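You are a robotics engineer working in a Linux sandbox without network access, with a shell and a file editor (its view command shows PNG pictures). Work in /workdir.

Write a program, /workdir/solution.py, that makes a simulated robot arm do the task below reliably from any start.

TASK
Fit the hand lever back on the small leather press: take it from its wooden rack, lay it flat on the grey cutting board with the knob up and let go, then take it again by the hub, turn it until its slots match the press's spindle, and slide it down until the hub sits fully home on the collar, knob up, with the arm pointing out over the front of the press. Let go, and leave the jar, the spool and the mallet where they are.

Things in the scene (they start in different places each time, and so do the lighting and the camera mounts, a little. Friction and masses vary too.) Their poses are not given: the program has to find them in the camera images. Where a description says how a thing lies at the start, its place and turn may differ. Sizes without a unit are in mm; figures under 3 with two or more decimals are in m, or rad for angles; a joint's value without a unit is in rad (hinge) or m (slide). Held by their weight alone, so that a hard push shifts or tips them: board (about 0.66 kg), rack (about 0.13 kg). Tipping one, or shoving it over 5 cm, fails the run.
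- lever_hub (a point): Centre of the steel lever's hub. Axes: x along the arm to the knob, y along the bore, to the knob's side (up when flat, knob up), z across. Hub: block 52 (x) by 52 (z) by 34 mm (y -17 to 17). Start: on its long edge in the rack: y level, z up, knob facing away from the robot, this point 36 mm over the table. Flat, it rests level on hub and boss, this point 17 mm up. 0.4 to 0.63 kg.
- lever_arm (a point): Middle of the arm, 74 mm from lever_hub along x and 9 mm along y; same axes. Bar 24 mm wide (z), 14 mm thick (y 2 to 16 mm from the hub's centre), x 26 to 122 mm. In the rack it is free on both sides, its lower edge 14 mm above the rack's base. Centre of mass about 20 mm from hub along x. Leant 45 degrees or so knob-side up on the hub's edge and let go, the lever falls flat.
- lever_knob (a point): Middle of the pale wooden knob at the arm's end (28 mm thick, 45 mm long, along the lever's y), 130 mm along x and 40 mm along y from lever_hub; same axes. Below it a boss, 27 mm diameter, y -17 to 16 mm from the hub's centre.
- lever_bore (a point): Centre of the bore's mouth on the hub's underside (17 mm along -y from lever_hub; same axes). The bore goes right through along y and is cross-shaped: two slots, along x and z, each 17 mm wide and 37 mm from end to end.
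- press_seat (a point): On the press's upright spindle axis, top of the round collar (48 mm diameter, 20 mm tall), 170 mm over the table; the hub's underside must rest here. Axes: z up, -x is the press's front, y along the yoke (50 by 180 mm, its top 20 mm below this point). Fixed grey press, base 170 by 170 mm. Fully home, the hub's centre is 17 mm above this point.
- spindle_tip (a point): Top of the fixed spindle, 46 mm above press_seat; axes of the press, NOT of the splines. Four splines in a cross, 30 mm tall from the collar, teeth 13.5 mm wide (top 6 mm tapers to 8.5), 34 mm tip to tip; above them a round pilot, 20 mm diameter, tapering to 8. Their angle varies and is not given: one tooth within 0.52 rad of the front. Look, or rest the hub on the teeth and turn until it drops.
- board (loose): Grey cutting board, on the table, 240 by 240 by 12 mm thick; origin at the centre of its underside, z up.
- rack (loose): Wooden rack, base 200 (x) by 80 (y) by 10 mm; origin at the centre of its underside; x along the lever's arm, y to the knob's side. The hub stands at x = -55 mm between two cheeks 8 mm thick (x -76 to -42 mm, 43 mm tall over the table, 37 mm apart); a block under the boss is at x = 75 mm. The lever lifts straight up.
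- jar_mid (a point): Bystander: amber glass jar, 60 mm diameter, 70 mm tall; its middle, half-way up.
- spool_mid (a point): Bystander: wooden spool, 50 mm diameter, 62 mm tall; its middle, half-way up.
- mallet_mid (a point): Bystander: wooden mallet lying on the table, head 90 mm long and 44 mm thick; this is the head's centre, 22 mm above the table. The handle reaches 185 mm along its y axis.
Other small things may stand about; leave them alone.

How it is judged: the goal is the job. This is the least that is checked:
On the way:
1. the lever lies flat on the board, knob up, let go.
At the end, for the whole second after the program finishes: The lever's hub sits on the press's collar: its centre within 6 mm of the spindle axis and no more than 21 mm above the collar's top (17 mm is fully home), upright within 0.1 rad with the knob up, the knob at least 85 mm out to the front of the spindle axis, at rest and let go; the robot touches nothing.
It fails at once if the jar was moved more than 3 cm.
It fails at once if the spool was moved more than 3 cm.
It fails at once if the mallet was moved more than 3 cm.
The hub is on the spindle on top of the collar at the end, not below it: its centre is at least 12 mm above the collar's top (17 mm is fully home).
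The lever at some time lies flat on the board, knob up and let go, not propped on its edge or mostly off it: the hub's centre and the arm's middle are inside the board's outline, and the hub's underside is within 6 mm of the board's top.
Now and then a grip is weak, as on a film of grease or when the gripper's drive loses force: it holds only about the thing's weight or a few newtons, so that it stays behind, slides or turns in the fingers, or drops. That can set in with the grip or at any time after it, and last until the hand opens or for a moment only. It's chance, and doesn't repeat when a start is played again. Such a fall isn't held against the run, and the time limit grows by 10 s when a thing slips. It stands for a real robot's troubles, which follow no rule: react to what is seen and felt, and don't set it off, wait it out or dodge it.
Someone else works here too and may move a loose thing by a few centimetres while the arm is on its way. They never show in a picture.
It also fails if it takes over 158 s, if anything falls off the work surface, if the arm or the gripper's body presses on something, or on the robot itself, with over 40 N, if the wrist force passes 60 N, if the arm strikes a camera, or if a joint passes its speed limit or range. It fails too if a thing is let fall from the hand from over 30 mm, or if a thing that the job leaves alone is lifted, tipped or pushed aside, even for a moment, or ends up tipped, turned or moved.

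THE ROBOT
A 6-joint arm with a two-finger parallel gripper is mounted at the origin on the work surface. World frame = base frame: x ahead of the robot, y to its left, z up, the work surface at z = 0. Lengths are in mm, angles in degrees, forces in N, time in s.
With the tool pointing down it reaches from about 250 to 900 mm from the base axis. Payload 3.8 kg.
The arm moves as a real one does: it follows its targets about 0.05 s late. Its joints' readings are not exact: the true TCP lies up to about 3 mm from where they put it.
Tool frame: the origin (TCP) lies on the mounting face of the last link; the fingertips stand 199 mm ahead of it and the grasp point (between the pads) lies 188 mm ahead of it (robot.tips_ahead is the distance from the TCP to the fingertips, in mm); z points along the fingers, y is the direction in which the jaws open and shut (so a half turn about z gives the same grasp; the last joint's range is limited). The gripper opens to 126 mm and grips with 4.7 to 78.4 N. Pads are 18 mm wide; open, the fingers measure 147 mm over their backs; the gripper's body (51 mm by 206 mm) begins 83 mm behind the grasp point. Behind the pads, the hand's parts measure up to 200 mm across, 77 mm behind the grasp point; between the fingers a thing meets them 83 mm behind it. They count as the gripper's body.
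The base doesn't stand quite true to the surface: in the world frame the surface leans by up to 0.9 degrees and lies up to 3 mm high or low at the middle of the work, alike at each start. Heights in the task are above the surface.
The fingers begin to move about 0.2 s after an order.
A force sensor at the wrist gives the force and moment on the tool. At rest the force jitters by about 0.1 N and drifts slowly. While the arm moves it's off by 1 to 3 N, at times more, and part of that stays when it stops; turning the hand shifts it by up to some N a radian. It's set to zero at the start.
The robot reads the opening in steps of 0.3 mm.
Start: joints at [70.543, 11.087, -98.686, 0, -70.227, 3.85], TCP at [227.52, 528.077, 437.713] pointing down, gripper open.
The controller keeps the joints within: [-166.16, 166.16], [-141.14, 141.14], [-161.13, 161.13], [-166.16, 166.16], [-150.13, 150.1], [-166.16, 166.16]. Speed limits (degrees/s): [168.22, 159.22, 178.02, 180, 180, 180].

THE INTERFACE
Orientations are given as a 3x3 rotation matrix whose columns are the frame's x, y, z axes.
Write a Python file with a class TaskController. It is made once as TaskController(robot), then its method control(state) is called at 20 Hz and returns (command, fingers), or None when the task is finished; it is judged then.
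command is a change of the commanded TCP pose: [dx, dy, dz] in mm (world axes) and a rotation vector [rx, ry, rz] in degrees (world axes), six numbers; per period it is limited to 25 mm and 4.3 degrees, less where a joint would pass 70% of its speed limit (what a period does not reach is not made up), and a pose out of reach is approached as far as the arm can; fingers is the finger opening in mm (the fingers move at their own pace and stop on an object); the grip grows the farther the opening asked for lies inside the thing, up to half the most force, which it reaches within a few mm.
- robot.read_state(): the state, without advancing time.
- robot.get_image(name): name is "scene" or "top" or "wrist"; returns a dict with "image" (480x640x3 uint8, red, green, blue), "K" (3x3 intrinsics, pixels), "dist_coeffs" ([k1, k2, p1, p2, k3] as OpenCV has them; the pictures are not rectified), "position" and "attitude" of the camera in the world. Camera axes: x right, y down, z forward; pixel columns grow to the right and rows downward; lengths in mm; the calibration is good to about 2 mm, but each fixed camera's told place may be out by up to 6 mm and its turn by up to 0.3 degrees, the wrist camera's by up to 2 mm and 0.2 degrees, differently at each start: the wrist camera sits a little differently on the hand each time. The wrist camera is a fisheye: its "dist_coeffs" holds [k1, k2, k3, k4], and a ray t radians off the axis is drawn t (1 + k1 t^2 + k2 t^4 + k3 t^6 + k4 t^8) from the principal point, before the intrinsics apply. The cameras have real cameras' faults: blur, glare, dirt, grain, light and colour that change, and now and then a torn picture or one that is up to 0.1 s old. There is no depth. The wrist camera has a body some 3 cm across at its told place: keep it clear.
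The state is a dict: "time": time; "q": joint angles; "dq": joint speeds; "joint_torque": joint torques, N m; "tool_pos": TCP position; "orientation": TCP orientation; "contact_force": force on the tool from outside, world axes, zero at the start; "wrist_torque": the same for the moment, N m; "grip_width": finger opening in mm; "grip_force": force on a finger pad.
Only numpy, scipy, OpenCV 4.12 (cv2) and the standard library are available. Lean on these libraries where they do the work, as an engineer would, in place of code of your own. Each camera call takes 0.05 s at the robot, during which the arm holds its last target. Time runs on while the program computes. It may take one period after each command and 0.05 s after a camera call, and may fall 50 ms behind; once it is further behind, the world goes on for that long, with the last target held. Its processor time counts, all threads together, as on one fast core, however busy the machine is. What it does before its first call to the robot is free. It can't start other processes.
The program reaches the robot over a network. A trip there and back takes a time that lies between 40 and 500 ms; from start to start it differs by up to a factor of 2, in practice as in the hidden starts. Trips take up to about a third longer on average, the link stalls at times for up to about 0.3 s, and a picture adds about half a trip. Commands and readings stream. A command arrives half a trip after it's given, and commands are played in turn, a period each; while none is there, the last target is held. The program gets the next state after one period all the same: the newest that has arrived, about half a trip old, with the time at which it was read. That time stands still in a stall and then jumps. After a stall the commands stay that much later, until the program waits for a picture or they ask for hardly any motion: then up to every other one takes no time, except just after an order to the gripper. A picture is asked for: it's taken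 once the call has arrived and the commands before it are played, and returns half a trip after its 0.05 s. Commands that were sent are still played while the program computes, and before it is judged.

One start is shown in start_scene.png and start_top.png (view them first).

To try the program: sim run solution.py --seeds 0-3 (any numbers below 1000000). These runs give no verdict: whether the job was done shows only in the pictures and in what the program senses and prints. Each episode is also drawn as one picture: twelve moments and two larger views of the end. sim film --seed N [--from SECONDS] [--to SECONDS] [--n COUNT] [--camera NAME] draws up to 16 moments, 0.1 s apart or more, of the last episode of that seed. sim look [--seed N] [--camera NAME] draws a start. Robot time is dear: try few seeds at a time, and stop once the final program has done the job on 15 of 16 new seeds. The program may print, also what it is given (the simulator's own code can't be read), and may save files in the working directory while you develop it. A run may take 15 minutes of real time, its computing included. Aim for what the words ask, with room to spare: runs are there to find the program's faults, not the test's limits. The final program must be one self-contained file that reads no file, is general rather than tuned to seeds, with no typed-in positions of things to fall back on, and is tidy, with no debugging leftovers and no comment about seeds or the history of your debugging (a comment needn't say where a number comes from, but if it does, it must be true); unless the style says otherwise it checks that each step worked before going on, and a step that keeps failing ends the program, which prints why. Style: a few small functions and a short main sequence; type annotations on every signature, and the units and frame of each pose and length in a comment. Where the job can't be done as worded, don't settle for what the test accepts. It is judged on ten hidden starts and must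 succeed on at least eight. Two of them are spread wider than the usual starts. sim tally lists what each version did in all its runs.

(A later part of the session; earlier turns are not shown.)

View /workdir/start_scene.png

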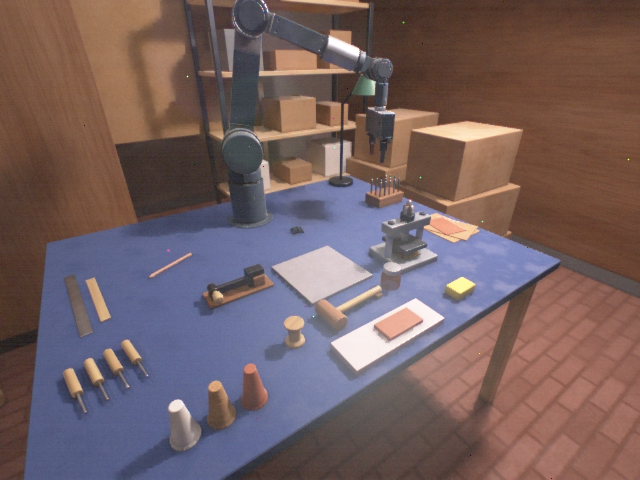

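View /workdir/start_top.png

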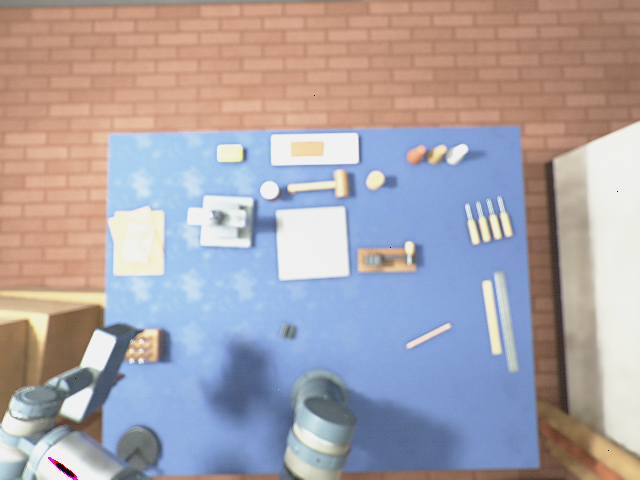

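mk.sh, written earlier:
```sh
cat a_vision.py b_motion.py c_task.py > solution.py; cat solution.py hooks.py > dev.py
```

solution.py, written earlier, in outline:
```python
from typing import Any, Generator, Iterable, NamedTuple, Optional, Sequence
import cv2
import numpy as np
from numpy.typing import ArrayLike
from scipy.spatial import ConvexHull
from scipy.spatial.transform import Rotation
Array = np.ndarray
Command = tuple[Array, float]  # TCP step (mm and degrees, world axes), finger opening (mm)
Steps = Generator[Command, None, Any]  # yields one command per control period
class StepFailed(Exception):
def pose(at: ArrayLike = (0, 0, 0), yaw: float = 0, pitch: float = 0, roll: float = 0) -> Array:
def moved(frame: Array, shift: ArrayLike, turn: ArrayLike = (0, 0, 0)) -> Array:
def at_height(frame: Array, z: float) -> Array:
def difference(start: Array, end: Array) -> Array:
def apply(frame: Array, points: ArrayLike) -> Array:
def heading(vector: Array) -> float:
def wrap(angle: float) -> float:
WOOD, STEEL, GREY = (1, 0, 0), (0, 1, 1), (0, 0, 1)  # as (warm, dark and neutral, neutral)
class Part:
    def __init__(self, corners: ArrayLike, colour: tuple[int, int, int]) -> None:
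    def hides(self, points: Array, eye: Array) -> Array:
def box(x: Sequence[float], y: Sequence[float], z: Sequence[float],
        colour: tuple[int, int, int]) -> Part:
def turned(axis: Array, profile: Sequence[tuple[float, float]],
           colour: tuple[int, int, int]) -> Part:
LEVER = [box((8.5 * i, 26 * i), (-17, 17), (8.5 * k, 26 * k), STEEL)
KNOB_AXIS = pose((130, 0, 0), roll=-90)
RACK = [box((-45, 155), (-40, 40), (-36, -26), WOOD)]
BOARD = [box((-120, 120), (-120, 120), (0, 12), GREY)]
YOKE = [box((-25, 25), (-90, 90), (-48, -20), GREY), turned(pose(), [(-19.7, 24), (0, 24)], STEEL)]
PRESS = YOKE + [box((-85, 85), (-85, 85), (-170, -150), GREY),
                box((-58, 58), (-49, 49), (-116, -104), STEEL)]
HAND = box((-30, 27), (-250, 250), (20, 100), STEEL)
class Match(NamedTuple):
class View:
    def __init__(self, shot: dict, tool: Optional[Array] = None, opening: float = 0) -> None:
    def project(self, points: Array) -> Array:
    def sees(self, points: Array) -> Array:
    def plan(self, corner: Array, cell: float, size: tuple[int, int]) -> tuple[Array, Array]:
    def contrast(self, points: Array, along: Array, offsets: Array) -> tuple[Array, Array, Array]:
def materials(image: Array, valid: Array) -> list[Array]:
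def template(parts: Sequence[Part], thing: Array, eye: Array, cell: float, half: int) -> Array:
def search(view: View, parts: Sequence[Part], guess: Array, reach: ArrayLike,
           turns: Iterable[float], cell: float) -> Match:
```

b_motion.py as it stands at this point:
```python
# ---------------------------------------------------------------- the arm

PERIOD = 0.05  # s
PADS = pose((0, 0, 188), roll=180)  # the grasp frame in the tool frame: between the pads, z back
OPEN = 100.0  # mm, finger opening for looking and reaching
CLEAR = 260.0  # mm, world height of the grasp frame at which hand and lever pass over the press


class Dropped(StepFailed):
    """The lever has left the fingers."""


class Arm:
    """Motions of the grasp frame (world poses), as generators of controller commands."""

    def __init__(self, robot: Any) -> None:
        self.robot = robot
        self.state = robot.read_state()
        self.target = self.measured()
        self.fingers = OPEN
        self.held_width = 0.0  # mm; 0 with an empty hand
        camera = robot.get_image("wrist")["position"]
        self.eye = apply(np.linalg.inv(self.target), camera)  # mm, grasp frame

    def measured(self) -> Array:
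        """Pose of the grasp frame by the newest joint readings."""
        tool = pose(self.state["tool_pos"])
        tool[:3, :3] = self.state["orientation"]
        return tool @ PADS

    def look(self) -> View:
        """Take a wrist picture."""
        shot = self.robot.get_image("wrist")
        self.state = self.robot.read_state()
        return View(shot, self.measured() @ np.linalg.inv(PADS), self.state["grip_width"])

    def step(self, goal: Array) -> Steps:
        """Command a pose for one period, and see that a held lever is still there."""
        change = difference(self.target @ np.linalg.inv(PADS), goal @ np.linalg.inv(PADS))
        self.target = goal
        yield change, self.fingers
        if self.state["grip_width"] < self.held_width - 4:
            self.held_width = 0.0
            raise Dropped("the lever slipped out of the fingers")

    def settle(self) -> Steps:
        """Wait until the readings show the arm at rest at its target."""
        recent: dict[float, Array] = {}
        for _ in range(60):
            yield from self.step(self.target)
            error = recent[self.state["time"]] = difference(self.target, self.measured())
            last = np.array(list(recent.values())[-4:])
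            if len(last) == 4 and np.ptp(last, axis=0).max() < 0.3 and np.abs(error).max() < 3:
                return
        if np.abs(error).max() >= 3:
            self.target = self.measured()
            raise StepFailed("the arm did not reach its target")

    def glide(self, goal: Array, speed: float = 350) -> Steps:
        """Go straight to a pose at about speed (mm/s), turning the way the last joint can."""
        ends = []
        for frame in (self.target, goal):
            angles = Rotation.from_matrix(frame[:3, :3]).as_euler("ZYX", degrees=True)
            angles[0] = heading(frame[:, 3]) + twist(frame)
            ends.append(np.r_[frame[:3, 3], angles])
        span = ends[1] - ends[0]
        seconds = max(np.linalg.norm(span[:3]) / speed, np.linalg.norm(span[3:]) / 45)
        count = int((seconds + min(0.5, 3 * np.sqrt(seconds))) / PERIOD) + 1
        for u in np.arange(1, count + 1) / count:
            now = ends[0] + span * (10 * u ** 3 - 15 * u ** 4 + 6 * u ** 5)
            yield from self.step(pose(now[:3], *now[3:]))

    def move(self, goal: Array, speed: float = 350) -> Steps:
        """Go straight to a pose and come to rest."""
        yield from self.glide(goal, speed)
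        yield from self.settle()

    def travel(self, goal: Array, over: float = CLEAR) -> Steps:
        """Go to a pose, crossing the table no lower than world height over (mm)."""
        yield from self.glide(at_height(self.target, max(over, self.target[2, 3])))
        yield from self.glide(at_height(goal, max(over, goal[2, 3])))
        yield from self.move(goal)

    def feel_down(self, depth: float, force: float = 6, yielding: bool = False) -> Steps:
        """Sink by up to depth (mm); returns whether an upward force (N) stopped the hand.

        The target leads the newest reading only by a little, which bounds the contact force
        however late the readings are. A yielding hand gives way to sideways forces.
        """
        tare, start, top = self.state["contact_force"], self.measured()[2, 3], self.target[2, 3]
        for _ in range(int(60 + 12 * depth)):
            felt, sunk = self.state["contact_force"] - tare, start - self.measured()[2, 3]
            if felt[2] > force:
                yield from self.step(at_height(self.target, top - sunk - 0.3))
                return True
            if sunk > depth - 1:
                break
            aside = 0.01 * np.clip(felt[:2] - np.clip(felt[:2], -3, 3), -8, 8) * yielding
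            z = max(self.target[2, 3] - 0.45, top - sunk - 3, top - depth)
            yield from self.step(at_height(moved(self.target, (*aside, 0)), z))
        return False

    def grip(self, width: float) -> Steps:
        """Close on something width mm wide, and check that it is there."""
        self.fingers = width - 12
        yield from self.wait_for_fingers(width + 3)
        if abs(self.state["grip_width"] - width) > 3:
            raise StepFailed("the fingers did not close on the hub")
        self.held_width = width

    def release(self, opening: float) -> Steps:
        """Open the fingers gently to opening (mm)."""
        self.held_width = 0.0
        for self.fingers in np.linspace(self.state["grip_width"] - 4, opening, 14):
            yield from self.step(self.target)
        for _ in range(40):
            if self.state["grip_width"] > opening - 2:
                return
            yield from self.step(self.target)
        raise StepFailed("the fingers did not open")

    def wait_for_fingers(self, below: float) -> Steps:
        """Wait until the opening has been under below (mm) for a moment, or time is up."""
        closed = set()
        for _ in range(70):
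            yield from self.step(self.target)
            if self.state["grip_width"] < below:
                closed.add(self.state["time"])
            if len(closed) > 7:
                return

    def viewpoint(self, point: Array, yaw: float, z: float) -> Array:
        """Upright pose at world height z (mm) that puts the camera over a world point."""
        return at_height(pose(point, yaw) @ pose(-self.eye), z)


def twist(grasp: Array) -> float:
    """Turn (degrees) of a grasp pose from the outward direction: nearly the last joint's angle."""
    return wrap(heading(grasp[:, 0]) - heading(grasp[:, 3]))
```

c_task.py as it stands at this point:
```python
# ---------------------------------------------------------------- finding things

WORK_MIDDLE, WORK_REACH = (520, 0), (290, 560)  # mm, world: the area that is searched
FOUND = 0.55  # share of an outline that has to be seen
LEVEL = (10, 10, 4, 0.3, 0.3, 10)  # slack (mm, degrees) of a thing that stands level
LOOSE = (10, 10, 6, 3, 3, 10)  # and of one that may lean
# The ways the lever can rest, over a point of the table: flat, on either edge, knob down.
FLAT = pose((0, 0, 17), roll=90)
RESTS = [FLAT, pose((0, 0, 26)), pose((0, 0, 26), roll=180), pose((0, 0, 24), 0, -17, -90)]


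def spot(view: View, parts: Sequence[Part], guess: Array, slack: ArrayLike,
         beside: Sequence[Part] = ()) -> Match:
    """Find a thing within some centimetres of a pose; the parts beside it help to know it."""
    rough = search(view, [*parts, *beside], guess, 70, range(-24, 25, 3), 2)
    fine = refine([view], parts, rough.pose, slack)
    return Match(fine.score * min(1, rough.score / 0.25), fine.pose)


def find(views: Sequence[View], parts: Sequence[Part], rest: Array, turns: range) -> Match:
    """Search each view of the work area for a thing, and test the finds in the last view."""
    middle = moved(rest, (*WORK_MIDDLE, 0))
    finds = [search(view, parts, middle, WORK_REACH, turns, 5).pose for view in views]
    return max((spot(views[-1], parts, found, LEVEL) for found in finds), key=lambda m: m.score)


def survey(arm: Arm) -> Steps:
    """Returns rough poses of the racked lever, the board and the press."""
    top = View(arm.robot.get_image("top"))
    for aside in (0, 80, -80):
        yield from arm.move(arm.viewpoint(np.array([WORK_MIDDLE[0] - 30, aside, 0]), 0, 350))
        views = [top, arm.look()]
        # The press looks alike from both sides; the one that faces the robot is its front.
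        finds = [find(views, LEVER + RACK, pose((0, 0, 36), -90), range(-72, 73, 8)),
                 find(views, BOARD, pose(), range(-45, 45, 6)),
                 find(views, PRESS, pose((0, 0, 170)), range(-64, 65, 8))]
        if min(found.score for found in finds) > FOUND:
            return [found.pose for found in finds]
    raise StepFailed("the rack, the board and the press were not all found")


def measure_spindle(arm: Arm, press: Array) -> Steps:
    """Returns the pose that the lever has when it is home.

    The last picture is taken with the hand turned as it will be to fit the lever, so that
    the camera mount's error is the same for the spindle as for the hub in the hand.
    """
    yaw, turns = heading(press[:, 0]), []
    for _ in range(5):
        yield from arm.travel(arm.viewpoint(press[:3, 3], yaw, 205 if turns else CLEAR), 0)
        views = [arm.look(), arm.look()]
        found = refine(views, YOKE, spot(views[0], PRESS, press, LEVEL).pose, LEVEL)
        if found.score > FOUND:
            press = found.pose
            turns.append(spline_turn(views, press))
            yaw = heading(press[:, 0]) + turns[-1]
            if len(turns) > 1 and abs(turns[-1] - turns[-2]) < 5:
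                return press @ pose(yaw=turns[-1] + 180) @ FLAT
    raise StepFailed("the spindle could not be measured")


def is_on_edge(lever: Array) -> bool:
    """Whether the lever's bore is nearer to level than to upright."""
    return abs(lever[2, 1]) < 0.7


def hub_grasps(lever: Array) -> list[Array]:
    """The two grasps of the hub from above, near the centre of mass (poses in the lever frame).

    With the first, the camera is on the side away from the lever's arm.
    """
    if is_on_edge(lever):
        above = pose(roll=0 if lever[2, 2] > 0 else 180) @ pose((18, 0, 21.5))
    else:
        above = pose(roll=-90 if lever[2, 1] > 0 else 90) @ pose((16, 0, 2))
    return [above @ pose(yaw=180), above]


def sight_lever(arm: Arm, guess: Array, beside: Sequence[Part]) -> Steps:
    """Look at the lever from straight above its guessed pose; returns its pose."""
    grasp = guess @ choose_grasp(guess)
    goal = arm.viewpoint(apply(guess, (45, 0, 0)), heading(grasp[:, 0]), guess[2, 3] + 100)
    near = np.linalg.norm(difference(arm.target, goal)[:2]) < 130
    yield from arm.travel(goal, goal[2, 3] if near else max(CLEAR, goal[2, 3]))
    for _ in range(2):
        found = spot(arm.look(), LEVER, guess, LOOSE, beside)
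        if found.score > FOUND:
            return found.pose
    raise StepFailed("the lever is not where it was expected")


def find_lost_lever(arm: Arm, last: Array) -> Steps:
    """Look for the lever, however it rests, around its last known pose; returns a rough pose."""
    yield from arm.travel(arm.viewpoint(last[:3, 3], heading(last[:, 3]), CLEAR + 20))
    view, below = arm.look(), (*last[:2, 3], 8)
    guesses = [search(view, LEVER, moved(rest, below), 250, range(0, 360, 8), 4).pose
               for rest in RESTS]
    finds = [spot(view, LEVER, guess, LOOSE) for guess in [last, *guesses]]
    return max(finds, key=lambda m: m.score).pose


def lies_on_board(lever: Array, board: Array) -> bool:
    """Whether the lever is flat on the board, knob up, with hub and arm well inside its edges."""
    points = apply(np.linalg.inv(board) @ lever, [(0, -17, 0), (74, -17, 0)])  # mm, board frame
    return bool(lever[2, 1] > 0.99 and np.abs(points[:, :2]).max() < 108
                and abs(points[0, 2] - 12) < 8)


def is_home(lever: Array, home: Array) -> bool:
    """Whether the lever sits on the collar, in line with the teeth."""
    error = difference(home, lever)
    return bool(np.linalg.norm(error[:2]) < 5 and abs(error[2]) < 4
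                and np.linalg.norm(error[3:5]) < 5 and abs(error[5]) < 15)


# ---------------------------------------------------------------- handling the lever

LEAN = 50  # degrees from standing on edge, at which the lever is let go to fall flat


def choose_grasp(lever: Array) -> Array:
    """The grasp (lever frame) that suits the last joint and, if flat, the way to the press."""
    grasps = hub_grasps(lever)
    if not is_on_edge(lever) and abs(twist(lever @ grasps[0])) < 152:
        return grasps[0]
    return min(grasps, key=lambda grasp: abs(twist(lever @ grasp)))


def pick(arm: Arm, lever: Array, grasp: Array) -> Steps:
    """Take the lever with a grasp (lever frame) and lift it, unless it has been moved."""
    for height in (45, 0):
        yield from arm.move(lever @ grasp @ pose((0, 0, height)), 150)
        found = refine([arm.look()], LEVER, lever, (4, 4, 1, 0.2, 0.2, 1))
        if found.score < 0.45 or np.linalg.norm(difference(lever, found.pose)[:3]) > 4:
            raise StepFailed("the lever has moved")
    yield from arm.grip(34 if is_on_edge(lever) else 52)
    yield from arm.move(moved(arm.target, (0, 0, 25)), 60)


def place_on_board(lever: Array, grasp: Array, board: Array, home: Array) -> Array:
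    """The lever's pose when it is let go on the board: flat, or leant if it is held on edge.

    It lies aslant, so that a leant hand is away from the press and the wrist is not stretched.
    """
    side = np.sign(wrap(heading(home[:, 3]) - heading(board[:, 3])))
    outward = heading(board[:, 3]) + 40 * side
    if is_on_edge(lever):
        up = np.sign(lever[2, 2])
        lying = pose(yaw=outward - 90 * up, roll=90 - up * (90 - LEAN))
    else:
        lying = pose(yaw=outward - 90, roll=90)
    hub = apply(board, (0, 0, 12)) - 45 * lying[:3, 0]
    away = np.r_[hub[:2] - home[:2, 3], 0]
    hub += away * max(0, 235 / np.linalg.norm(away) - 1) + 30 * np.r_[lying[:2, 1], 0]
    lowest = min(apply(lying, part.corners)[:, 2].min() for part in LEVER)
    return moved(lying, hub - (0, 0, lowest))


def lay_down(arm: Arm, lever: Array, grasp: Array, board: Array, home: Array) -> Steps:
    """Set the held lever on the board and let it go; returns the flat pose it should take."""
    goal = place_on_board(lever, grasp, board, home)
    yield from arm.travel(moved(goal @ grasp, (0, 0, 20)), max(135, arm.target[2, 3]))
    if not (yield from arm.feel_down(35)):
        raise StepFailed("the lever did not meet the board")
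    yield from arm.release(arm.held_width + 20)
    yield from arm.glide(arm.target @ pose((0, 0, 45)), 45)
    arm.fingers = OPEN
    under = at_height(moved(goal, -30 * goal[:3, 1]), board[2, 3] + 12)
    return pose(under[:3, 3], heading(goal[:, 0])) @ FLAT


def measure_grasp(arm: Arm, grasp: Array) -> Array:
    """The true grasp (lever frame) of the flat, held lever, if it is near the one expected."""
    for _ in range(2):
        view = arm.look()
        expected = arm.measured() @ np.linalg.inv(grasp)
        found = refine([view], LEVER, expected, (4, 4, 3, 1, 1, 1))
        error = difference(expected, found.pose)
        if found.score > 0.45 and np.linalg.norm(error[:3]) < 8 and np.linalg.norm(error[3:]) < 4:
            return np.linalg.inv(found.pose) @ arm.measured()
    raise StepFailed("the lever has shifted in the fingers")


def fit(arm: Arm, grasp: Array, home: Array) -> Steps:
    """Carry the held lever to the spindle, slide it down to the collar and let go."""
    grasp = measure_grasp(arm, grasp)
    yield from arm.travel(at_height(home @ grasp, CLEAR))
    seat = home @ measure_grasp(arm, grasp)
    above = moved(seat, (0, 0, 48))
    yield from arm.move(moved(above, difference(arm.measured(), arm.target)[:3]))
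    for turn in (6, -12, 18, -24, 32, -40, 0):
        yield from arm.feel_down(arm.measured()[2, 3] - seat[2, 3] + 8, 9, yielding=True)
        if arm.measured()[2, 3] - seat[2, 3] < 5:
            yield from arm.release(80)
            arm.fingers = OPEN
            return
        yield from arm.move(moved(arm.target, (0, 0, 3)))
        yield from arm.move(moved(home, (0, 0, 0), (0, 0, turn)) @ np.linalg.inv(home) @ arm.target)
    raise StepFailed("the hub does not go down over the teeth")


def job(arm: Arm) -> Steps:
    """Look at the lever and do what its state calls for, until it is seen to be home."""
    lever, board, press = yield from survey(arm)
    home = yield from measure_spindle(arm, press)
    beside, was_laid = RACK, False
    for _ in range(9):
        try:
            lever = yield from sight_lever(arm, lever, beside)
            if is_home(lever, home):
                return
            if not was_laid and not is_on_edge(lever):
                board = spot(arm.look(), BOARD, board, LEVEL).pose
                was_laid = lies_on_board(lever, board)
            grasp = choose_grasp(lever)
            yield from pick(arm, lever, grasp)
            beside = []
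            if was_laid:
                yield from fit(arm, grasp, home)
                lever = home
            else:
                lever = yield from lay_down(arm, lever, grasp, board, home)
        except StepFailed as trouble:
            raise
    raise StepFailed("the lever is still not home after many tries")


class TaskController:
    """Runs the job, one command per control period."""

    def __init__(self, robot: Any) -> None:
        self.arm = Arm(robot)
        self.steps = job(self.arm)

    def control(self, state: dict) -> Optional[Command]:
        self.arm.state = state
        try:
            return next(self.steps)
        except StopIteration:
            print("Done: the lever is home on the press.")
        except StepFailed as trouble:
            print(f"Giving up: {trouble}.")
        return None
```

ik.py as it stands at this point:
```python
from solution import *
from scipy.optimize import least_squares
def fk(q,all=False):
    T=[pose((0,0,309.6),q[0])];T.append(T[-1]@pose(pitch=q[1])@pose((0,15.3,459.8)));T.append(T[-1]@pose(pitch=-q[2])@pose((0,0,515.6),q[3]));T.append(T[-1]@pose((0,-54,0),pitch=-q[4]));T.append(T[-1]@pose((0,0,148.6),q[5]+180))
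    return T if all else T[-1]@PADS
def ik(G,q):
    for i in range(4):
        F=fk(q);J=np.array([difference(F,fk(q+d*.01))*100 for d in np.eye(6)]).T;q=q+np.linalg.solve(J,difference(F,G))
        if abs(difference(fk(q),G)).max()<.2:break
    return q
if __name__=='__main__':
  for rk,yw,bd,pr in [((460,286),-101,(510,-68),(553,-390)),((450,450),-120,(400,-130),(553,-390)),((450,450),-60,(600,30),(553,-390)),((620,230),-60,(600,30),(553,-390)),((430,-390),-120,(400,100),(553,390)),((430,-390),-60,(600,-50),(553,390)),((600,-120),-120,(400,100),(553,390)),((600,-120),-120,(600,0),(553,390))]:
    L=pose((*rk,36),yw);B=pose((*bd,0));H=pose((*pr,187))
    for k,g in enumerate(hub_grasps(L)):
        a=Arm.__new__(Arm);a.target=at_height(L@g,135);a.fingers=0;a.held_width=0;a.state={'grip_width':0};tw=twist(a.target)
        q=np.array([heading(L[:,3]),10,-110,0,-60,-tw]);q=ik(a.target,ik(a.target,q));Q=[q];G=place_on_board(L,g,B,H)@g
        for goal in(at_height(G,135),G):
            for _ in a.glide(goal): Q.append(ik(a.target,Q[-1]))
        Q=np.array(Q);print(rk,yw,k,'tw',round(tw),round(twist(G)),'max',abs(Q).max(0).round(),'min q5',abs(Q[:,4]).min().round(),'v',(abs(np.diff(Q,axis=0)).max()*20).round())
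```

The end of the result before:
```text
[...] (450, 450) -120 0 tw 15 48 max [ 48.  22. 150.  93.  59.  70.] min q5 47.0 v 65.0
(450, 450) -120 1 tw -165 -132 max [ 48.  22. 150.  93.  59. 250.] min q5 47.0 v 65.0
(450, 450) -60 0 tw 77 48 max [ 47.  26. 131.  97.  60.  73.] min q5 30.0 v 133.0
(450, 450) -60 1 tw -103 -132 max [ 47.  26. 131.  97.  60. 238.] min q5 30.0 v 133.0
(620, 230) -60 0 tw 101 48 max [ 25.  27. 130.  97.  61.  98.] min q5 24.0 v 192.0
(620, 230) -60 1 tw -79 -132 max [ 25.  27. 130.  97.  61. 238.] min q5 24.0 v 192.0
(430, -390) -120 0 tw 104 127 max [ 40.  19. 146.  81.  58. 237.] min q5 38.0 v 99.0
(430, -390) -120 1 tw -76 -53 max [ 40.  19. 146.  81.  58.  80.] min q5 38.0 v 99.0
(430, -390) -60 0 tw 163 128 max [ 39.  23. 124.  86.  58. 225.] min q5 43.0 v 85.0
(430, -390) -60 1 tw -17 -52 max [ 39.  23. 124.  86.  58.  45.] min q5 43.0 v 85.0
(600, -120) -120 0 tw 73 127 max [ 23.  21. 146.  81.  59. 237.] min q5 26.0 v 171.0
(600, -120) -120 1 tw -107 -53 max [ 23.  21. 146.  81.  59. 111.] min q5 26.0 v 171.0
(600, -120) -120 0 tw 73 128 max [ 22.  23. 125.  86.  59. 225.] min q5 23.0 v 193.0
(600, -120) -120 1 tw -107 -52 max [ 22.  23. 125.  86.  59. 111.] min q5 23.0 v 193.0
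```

```bash
cd /workdir; python3 - <<'E'
s=open('b_motion.py').read()
s=s.replace("np.linalg.norm(span[3:]) / 45)","np.linalg.norm(span[3:] / TURN_RATES))")
s=s.replace("OPEN = 100.0","TURN_RATES = (45, 20, 20)  # degrees/s, mean, of yaw, pitch and roll: leaning swings the wrist\nOPEN = 100.0")
open('b_motion.py','w').write(s)
s=open('c_task.py').read()
s=s.replace('''def sight_lever(arm: Arm, guess: Array, beside: Sequence[Part]) -> Steps:
    """Look at the lever from straight above its guessed pose; returns its pose."""
    grasp = guess @ choose_grasp(guess)
    goal = arm.viewpoint(apply(guess, (45, 0, 0)), heading(grasp[:, 0]), guess[2, 3] + 100)
''','''def sight_lever(arm: Arm, guess: Array, grasp: Array, beside: Sequence[Part]) -> Steps:
    """Look down on the lever, the hand turned for a grasp (lever frame); returns its pose."""
    yaw = heading((guess @ grasp)[:, 0])
    goal = arm.viewpoint(apply(guess, (45, 0, 0)), yaw, guess[2, 3] + 100)
''')
s=s.replace('''    raise StepFailed("the lever is not where it was expected")''','''    raise Lost("the lever is not where it was expected")''')
a=s.index('def choose_grasp');b=s.index('def pick')
s=s[:a]+'''def choose_grasp(lever: Array, goal: Array) -> Array:
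    """The grasp (lever frame) that the last joint can reach and that best suits the goal pose."""
    grasps = [grasp for grasp in hub_grasps(lever) if abs(twist(lever @ grasp)) < 152]
    if is_on_edge(lever):
        return min(grasps, key=lambda grasp: abs(twist(goal @ grasp)))
    return grasps[0]


'''+s[b:]
s=s.replace("def place_on_board(lever: Array, grasp: Array, board","def place_on_board(lever: Array, board").replace("40 * side","45 * side")
s=s.replace("def lay_down(arm: Arm, lever: Array, grasp: Array, board: Array, home: Array)","def lay_down(arm: Arm, grasp: Array, goal: Array, board: Array)").replace("    goal = place_on_board(lever, grasp, board, home)\n","")
a=s.index('            lever = yield from sight_lever');b=s.index('    raise StepFailed("the lever is still')
s=s[:a]+'''            grasp = choose_grasp(lever, place_on_board(lever, board, home))
            lever = yield from sight_lever(arm, lever, grasp, beside)
            if is_home(lever, home):
                return
            if not was_laid and not is_on_edge(lever):
                board = spot(arm.look(), BOARD, board, LEVEL).pose
                was_laid = lies_on_board(lever, board)
            yield from pick(arm, lever, grasp)
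            beside = []
            if was_laid:
                yield from fit(arm, grasp, home)
                lever = home
            else:
                lever = yield from lay_down(arm, grasp, place_on_board(lever, board, home), board)
        except StepFailed as trouble:
            raise
'''+s[b:]
open('c_task.py','w').write(s)
s=open('b_motion.py').read()
s=s.replace("Dropped","Lost").replace("The lever has left the fingers.","The lever is neither in the fingers nor where it was last seen.")
open('b_motion.py','w').write(s)
E
sh mk.sh; sed -i 's/place_on_board(L,g,B,H)/place_on_board(L,B,H)/' ik.py; python3 ik.py | awk '{print $NF}' | xargs; sim run dev.py --seeds 1; cat $(ls -t d/*.txt|head -1)
```

```text
65.0 65.0 44.0 44.0 90.0 90.0 129.0 129.0 75.0 75.0 45.0 45.0 125.0 125.0 130.0 130.0
seed 1: ran (51.08 s, 1.44 s of it while the program computed)
  peaks (forces smoothed over 0.04 s; joint_speed as a share of its limit): {'wrist_N': 8.25, 'joint_speed': 0.4}
  printed:
    tag 7431
    49.4 Giving up: the lever slipped out of the fingers.
seed 1 drawn, picture: /workdir/pics/film_2_1.png
1 run
0.4 v-1 > survey
3.7 v1   search 0.44 450.0 295.0 36.0 / -98.0 0.0 0.0
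3.7 v1   search 0.52 455.0 285.0 36.0 / -98.0 0.0 0.0
3.7 v1   search 0.67 460.0 289.0 36.0 / -101.0 0.0 0.0
3.7 v1   refine 0.93 459.8 287.6 35.0 / -101.4 0.0 -0.0
3.7 v1   search 0.68 459.0 289.0 36.0 / -101.0 0.0 0.0
3.7 v1   refine 0.93 459.8 287.6 34.9 / -101.4 0.0 -0.0
3.7 v1   search 0.76 510.0 -65.0 0.0 / -3.0 0.0 0.0
3.7 v1   search 0.78 515.0 -75.0 0.0 / -3.0 0.0 0.0
3.7 v1   search 0.89 518.0 -73.0 0.0 / -6.0 0.0 0.0
3.7 v1   refine 1.00 516.6 -73.8 -0.2 / -5.1 0.0 0.0
3.7 v1   search 0.90 517.0 -73.0 0.0 / -6.0 0.0 0.0
3.7 v1   refine 1.00 516.6 -73.8 -0.2 / -5.1 0.0 0.0
3.7 v1   search 0.37 545.0 -345.0 170.0 / 16.0 0.0 0.0
3.7 v1   search 0.33 540.0 -280.0 170.0 / 8.0 0.0 0.0
3.7 v1   search 0.56 553.0 -383.0 170.0 / 16.0 0.0 0.0
3.7 v1   refine 0.93 554.7 -388.5 173.1 / 15.7 0.2 -0.0
3.7 v1   search 0.37 548.0 -350.0 170.0 / 14.0 0.0 0.0
3.7 v1   refine 0.56 544.1 -348.9 170.9 / 14.7 0.1 -0.0
3.7 v1 < survey 459.8 287.6 35.0 / -101.4 0.0 -0.0; 516.6 -73.8 -0.2 / -5.1 0.0 0.0; 554.7 -388.5 173.1 / 15.7 0.2 -0.0
3.7 v1 > measure_spindle
7.5 v3   search 0.73 552.7 -390.5 173.1 / 15.7 0.2 -0.0
7.5 v3   refine 0.86 552.9 -389.9 172.6 / 15.5 0.5 0.1
7.5 v3   refine 0.88 553.2 -389.9 169.2 / 15.5 0.5 0.1
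7.5 v3   spline_turn -10.0
10.5 v5   search 0.72 553.2 -389.9 169.2 / 15.5 0.5 0.1
10.5 v5   refine 0.79 553.1 -390.1 174.2 / 15.5 0.7 0.1
10.5 v5   refine 0.93 553.6 -389.8 168.8 / 15.6 0.7 0.1
10.5 v5   spline_turn -10.0
10.5 v5 < measure_spindle 553.8 -389.7 185.8 / -174.4 -0.7 90.0
10.5 v5 > sight_lever
16.2 v6   search 0.78 459.8 281.6 35.0 / -101.4 0.0 -0.0
16.2 v6   refine 0.90 459.8 283.1 36.7 / -101.2 -0.4 0.1
16.2 v6 < sight_lever 459.8 283.1 36.7 / -101.2 -0.4 0.1
16.2 v6   is_home False
16.2 v6 > pick
18.5 v7   refine 0.82 460.3 282.3 36.6 / -101.3 -0.4 0.1
20.5 v8   refine 0.81 459.6 282.2 36.7 / -100.8 -0.4 0.1
20.5 v8 > grip
22.4 v8 < grip None
23.8 v8 < pick None
23.8 v8 > lay_down
29.4 v8 > feel_down
33.2 v8 < feel_down True
33.2 v8 > release
34.4 v8 < release None
36.0 v8 < lay_down 552.6 -46.8 28.8 / -143.1 0.0 90.0
36.0 v8 > sight_lever
40.1 v9   search 0.61 556.6 -52.8 28.8 / -140.1 0.0 90.0
40.1 v9   refine 0.94 556.0 -51.6 27.7 / -139.8 0.3 89.2
40.1 v9 < sight_lever 556.0 -51.6 27.7 / -139.8 0.3 89.2
40.1 v9   is_home False
40.1 v10   search 0.83 514.6 -75.8 -0.2 / -5.1 0.0 0.0
40.1 v10   refine 1.00 514.9 -75.3 0.6 / -5.2 0.1 -0.0
40.1 v10   lies_on_board True
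40.1 v10 > pick
43.2 v11   refine 0.92 555.9 -52.3 27.6 / -139.7 0.3 89.2
45.0 v12   refine 0.95 555.5 -52.5 27.6 / -139.7 0.3 89.2
45.0 v12 > grip
46.8 v12 < grip None
48.3 v12 < pick None
48.3 v12 > fit
48.3 v13   refine 0.64 553.2 -52.1 53.9 / -139.8 0.7 89.1
48.3 v13   measure_grasp 12.6 2.0 -1.1 / -179.8 -0.1 89.9
49.4 v13 PRINT Giving up: the lever slipped out of the fingers.
```

```bash
cd /workdir; cat > show.py <<'E'
from solution import *
import pickle,sys
def load(t): 
    D=pickle.load(open(f'd/{t}.pk','rb')); return D,[View(*v) for v in D['views']]
def draw(v,parts,T,S=480):
    p=v.project(outline(v,parts,T)[0]); c=(p.min(0)+p.max(0))/2; w=(p.max(0)-p.min(0)).max()+50; z=S/w
    M=np.array([[z,0,S/2-z*c[0]],[0,z,S/2-z*c[1]]]); a=(255*(cv2.warpAffine(v.image,M,(S,S),flags=cv2.INTER_CUBIC).clip(0,255)/255)**.7).astype('u1')[...,::-1].copy()
    for q in p@M[:,:2].T+M[:,2]: cv2.circle(a,tuple(np.int32(q.round()).tolist()),1,(0,255,0),-1)
    return a
def grid(o,n=4):
    o=o+[o[0]*0]*(-len(o)%n); cv2.imwrite('m.png',np.vstack([np.hstack(o[i:i+n]) for i in range(0,len(o),n)]))
if __name__=='__main__':
  D,V=load(sys.argv[2])
  if sys.argv[1]=='log':
    a,b,k=map(float,sys.argv[3:6])
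    for s in [s for s in D['log'] if a<=s['time']<=b][::int(k)]:
        p=s['tool_pos']+188*s['orientation'][:,2]
        print('%.2f'%s['time'],p.round(1),(s['target'][:3,3]-p).round(1),'F',s['contact_force'].round(1),'M',s['wrist_torque'].round(2),'w %.1f f %.1f'%(s['grip_width'],s['grip_force']))
  elif sys.argv[1]=='raw': grid([V[int(i)].image[...,::-1].astype('u1') for i in sys.argv[3:]],3)
  else:
    P={len(x):x for x in(LEVER,LEVER+RACK,BOARD,YOKE,PRESS)};o=[]
    for c in D['calls']:
        if str(c[0][-1]) in sys.argv[3:]: o.append(cv2.putText(draw(V[c[0][-1]],P[c[1]],c[4]),'%s %.2f'%(c[0],c[5]),(5,20),0,.6,(0,255,255)))
    grid(o)
E
python3 show.py log 7431 20.5 24 5;python3 show.py log 7431 32 36 2; python3 show.py log 7431 45.5 50 2;  python3 show.py fit 7431 5 6 7 8 9 11 12 13
```

View /workdir/m.png

View /workdir/pics/film_2_1.png

```text
20.51 [456.  266.2  58.4] [ 0.2 -0.7 -0.1] F [ 1.   1.  -0.2] M [-0.    0.01 -0.02] w 100.1 f 0.0
21.33 [456.4 265.6  58.4] [-0.1 -0.  -0.1] F [0.8 0.5 0.2] M [ 0.02 -0.03 -0.  ] w 100.1 f 0.0
21.58 [456.4 265.6  58.4] [-0.1 -0.  -0.1] F [0.9 0.5 0.1] M [ 0.01 -0.01 -0.01] w 100.1 f 0.0
21.82 [456.7 265.8  59.1] [-0.4 -0.2 -0.8] F [1.1 0.9 0.5] M [ 0.01 -0.01 -0.  ] w 71.9 f 0.0
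22.07 [456.9 265.9  59.5] [-0.6 -0.4 -1.2] F [1.8 1.3 1.6] M [ 0.15 -0.07 -0.02] w 33.7 f 39.2
22.33 [456.9 265.9  59.5] [-0.6 -0.4 -1.2] F [1.6 1.3 1.3] M [ 0.15 -0.04 -0.01] w 33.7 f 39.2
22.58 [456.9 265.9  59.5] [-0.6 -0.4  0.5] F [1.6 1.2 1.2] M [ 0.15 -0.05 -0.02] w 33.7 f 39.2
22.82 [456.9 265.9  59.5] [-0.6 -0.4 10.1] F [1.7 1.2 1.3] M [ 0.14 -0.06 -0.  ] w 33.7 f 39.2
23.08 [457.2 266.1  61.9] [-0.9 -0.6 18.5] F [ 1.6  2.1 -5.9] M [ 0.12 -0.06  0.  ] w 33.7 f 39.2
23.33 [453.9 263.8  72.2] [ 2.4  1.8 11.1] F [-0.2  0.7 -5.6] M [-0.04  0.03 -0.01] w 33.7 f 39.2
23.56 [456.5 265.5  82.8] [-0.2  0.   0.6] F [ 0.4  1.3 -5.5] M [0.05 0.07 0.  ] w 33.7 f 39.2
23.84 [456.5 265.6  84.3] [-0.3 -0.  -0.8] F [ 0.9  0.8 -5.7] M [ 0.01  0.03 -0.01] w 33.7 f 39.2
32.03 [539.4 -59.9  63.5] [ 0.5  0.  -2.9] F [-4.4  2.3 -3.9] M [1.44 1.05 0.02] w 33.7 f 39.2
32.13 [539.3 -60.   62.5] [ 0.7  0.2 -2.8] F [-4.6  2.3 -4.3] M [1.46 1.08 0.03] w 33.7 f 39.2
32.23 [539.2 -59.9  62.3] [ 0.7  0.1 -3.5] F [-4.6  2.3 -3.8] M [1.45 1.06 0.04] w 33.7 f 39.2
32.33 [539.5 -59.7  62.3] [ 0.5 -0.1 -3.9] F [-4.3  2.6 -3.6] M [1.44 1.03 0.05] w 33.7 f 39.2
32.43 [539.4 -59.6  61.4] [ 0.5 -0.2 -3.2] F [-4.6  2.9 -3.8] M [1.42 1.05 0.03] w 33.7 f 39.2
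32.53 [539.3 -59.6  60.2] [ 0.6 -0.3 -3. ] F [-5.   2.2 -4.1] M [ 1.44  1.1  -0.01] w 33.7 f 39.2
32.64 [540.  -59.3  59.6] [-0.1 -0.5 -3.3] F [-4.2  2.4 -3.9] M [1.45 1.05 0.06] w 33.7 f 39.2
32.69 [540.2 -59.5  59.3] [-0.2 -0.4 -3.6] F [-4.5  2.3 -3.7] M [1.45 1.03 0.05] w 33.7 f 39.2
32.84 [540.1 -59.8  59. ] [-0.2 -0.1 -3.9] F [-4.7  2.3 -3.6] M [1.44 1.06 0.03] w 33.7 f 39.2
32.92 [540.4 -59.6  58.7] [-0.5 -0.2 -3.7] F [-4.   2.6 -3.2] M [1.44 1.   0.08] w 33.7 f 39.2
33.02 [540.2 -59.7  57.7] [-0.2 -0.2 -3.3] F [-4.9  2.3 -3.4] M [1.44 1.03 0.02] w 33.7 f 39.2
33.13 [540.4 -59.6  56.8] [-0.5 -0.2 -3.3] F [-5.6  2.5  2.6] M [ 0.53  0.48 -0.06] w 33.7 f 39.2
33.23 [540.9 -59.4  56.7] [-1.  -0.4 -1. ] F [-5.7  2.7  4.3] M [ 0.39  0.39 -0.08] w 33.7 f 39.2
33.33 [541.  -59.4  56.5] [-1.1 -0.4 -0.9] F [-5.9  3.3  5.6] M [ 0.27  0.26 -0.06] w 33.7 f 39.2
33.44 [541.1 -59.3  56.3] [-1.2 -0.5 -0.7] F [-6.   3.4  7. ] M [ 0.04  0.11 -0.08] w 33.7 f 39.2
33.53 [541.2 -59.2  55.5] [-1.2 -0.6  0.1] F [-6.1  3.7 10.8] M [-0.54 -0.45 -0.  ] w 33.7 f 39.2
33.63 [541.1 -59.2  55.5] [-1.2 -0.6  0.2] F [-5.1  2.6 10. ] M [-0.48 -0.42  0.02] w 33.7 f 39.2
33.74 [541.1 -59.2  55.5] [-1.2 -0.6  0.2] F [-5.   2.8  9.7] M [-0.5  -0.44  0.03] w 33.7 f 39.2
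33.83 [541.1 -59.2  55.5] [-1.2 -0.6  0.2] F [-5.   2.8  9.7] M [-0.48 -0.42  0.03] w 33.7 f 39.2
33.93 [541.  -59.1  55.3] [-1.1 -0.7  0.3] F [-4.8  3.5  2. ] M [0.85 0.52 0.12] w 34.6 f 0.6
34.03 [541. -59.  55.] [-1.  -0.9  0.6] F [-4.4  2.1 -0.2] M [0.83 0.6  0.03] w 37.3 f 0.6
34.12 [541.  -58.9  55.1] [-1.1 -0.9  0.6] F [-4.3  2.1  1.4] M [0.67 0.49 0.02] w 40.4 f 0.2
34.23 [540.8 -59.1  55. ] [-0.8 -0.7  0.7] F [-3.9  2.2  0.1] M [0.87 0.56 0.08] w 45.0 f 0.7
34.33 [540.4 -59.3  54.8] [-0.4 -0.5  0.8] F [-4.4  1.7 -0.4] M [0.85 0.65 0.01] w 48.3 f 0.8
34.43 [540.6 -59.3  55.5] [-0.6 -0.5  0.1] F [-4.   2.1 -0.4] M [0.87 0.59 0.06] w 52.3 f 0.8
34.52 [540.8 -59.3  56.2] [-0.9 -0.5 -0.5] F [-4.2  2.1  0.1] M [0.83 0.59 0.03] w 53.9 f 0.7
34.61 [540.9 -59.3  56.5] [-1.3 -0.1 -0.4] F [-4.3  2.   0.3] M [0.82 0.57 0.03] w 53.9 f 0.6
34.73 [540.9 -59.3  56.7] [-2.1  0.9  0.5] F [-4.2  2.   0. ] M [0.8  0.58 0.03] w 54.2 f 0.6
34.83 [540.9 -59.3  56.7] [-3.3  2.5  2.2] F [-4.2  1.9 -0.1] M [0.8  0.56 0.02] w 54.2 f 0.6
34.94 [540.9 -59.3  56.7] [-4.9  4.8  4.5] F [-4.2  1.9  0.2] M [0.81 0.59 0.03] w 54.2 f 0.7
35.03 [540.7 -59.5  56.9] [-6.9  7.8  7.2] F [-4.2  1.9 -0. ] M [0.82 0.59 0.06] w 54.2 f 0.7
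35.12 [540.4 -59.8  57.7] [-8.9 11.3  9.8] F [-4.   2.4  0.2] M [0.83 0.57 0.08] w 54.2 f 0.7
35.19 [539.9 -59.4  58.4] [-11.   14.2  12.5] F [-4.   1.9  0.1] M [0.8  0.55 0.06] w 54.2 f 0.6
35.33 [537.3 -55.5  60.1] [-10.8  13.6  14.3] F [-3.5  2.2 -0.9] M [0.88 0.62 0.06] w 54.2 f 0.7
35.44 [534.6 -52.   63.9] [-10.3  13.   13.6] F [-3.9  3.   2.2] M [0.63 0.42 0.05] w 54.2 f 0.0
35.53 [532.6 -48.8  67.4] [-10.2  12.4  12.8] F [-3.6  1.9  1.9] M [0.64 0.44 0.05] w 54.2 f 0.0
35.62 [530.3 -45.4  70.8] [-9.4 11.  11.4] F [-4.1  2.   1.9] M [0.63 0.43 0.05] w 54.2 f 0.0
35.74 [527.3 -41.5  75. ] [-7.4  8.4  8.6] F [-4.3  2.2  1.8] M [0.64 0.43 0.05] w 54.2 f 0.0
35.84 [525.  -38.4  78.2] [-5.6  6.   6.1] F [-4.2  3.   1.7] M [0.63 0.44 0.06] w 54.2 f 0.0
35.92 [523.3 -36.2  80.5] [-4.1  4.   4. ] F [-4.6  2.6  2.7] M [0.63 0.43 0.04] w 54.2 f 0.0
45.68 [543.9 -61.4  29.5] [-0.  -0.6  0.1] F [-1.6 -1.1  0.4] M [-0.02 -0.   -0.01] w 100.1 f 0.0
45.78 [543.9 -61.4  29.5] [-0.  -0.6  0.1] F [-1.6 -1.1  0.3] M [-0.03  0.    0.01] w 100.1 f 0.0
45.88 [543.9 -61.4  29.5] [-0.  -0.6  0.1] F [-1.6 -1.1  0.3] M [-0.02 -0.   -0.02] w 100.1 f 0.0
45.98 [543.9 -61.4  29.5] [-0.  -0.6  0.1] F [-1.7 -1.   0.2] M [-0.03 -0.   -0.01] w 100.1 f 0.0
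46.09 [543.9 -61.4  29.5] [-0.  -0.6  0.1] F [-1.7 -1.   0.2] M [-0.02  0.    0.01] w 100.1 f 0.0
46.18 [544.1 -61.4  29.9] [-0.3 -0.6 -0.4] F [-1.8 -1.3 -0.1] M [-0.02  0.02 -0.01] w 99.1 f 0.0
46.27 [544.3 -61.4  30.4] [-0.5 -0.6 -0.8] F [-1.8 -1.2  0.4] M [-0.02 -0.   -0.02] w 84.5 f 0.0
46.38 [544.4 -61.4  30.6] [-0.6 -0.6 -1. ] F [-1.8 -1.   0.3] M [-0.02 -0.   -0.01] w 60.9 f 0.0
46.48 [544.5 -61.4  30.6] [-0.6 -0.6 -1. ] F [-1.5 -1.3  4.4] M [-0.06  0.    0.01] w 51.7 f 39.2
46.58 [544.5 -61.4  30.6] [-0.6 -0.6 -1. ] F [-1.1 -1.4  3.1] M [-0.25 -0.26  0.06] w 51.7 f 39.2
46.66 [544.5 -61.4  30.6] [-0.6 -0.6 -1. ] F [-1.2 -1.1  2.4] M [-0.15 -0.26  0.04] w 51.7 f 29.7
46.77 [544.5 -61.4  30.6] [-0.6 -0.6 -1. ] F [-1.1 -1.   2.4] M [-0.15 -0.25  0.06] w 51.7 f 29.3
46.88 [544.5 -61.4  30.6] [-0.6 -0.6 -1. ] F [-1.1 -1.   2.5] M [-0.16 -0.26  0.05] w 51.7 f 29.3
46.98 [544.5 -61.4  30.6] [-0.6 -0.6 -0.2] F [-1.1 -1.   2.5] M [-0.16 -0.25  0.06] w 51.7 f 29.3
47.08 [544.5 -61.4  30.6] [-0.6 -0.6  1.9] F [-1.1 -1.   2.5] M [-0.16 -0.26  0.05] w 51.7 f 29.3
47.18 [544.5 -61.4  30.6] [-0.6 -0.6  5.6] F [-1.1 -1.2  2.4] M [-0.16 -0.24  0.06] w 51.7 f 29.3
47.28 [544.5 -61.4  30.6] [-0.6 -0.6 10.3] F [-1.2 -0.9  2.4] M [-0.15 -0.26  0.05] w 51.7 f 29.3
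47.37 [544.4 -61.3  30.6] [-0.6 -0.6 15.1] F [-1.1 -1.  -1. ] M [-0.13 -0.21  0.02] w 51.7 f 29.3
47.47 [544.9 -61.4  31.7] [-1.1 -0.6 18.3] F [-2.4 -0.5 -2.3] M [-0.01  0.09 -0.  ] w 51.7 f 29.3
47.58 [544.4 -61.3  35.1] [-0.6 -0.7 17.8] F [-1.1 -1.8 -3.3] M [-0.14 -0.13  0.  ] w 51.7 f 29.3
47.68 [543.1 -61.2  39.4] [ 0.8 -0.8 14.9] F [-1.2 -1.3 -2.7] M [-0.17 -0.12  0.01] w 51.7 f 29.3
47.77 [542.  -61.1  43.3] [ 1.8 -0.9 11.2] F [-1.1 -0.3 -2.3] M [-0.19 -0.15  0.01] w 51.7 f 29.3
47.88 [541.1 -61.   48.5] [ 2.8 -1.   6.1] F [-1.8 -0.8 -2.5] M [-0.08 -0.01  0.01] w 51.7 f 29.3
47.98 [541.9 -61.   52.1] [ 1.9 -1.   2.4] F [-1.9 -0.3 -2.4] M [ 0.02  0.11 -0.01] w 51.4 f 29.3
48.08 [543.3 -61.1  54.8] [ 0.5 -0.9 -0.3] F [-1.6 -1.2 -2.2] M [-0.04  0.12  0.  ] w 51.1 f 29.3
48.18 [543.7 -61.1  55.4] [ 0.1 -0.9 -0.8] F [-2.  -0.8 -2.5] M [-0.02  0.14 -0.01] w 50.8 f 29.3
48.27 [543.8 -61.1  55.4] [ 0.1 -0.9 -0.8] F [-2.1 -0.9 -2.4] M [-0.03  0.13  0.  ] w 50.8 f 29.3
48.92 [544.2 -61.1  55.7] [-0.4 -0.9  0.2] F [-2.2 -0.7 -2.4] M [-0.02  0.15 -0.01] w 50.5 f 29.3
49.08 [544.2 -61.1  55.7] [-0.4 -0.9  8.1] F [-2.1 -0.8 -2.4] M [-0.03  0.15 -0.01] w 50.5 f 29.3
49.17 [544.2 -61.1  55.7] [-0.4 -0.9 25.4] F [-2.1 -0.7 -2.4] M [-0.03  0.14 -0.01] w 50.5 f 29.3
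49.26 [544.2 -61.1  55.7] [-0.4 -0.9 51.6] F [-2.  -0.8 -2.5] M [-0.02  0.16 -0.02] w 50.5 f 29.3
49.36 [543.7 -61.1  56.1] [ 0.2 -0.9 83.8] F [-0.7 -2.2  1.3] M [-0.25 -0.25 -0.02] w 50.2 f 31.0
```

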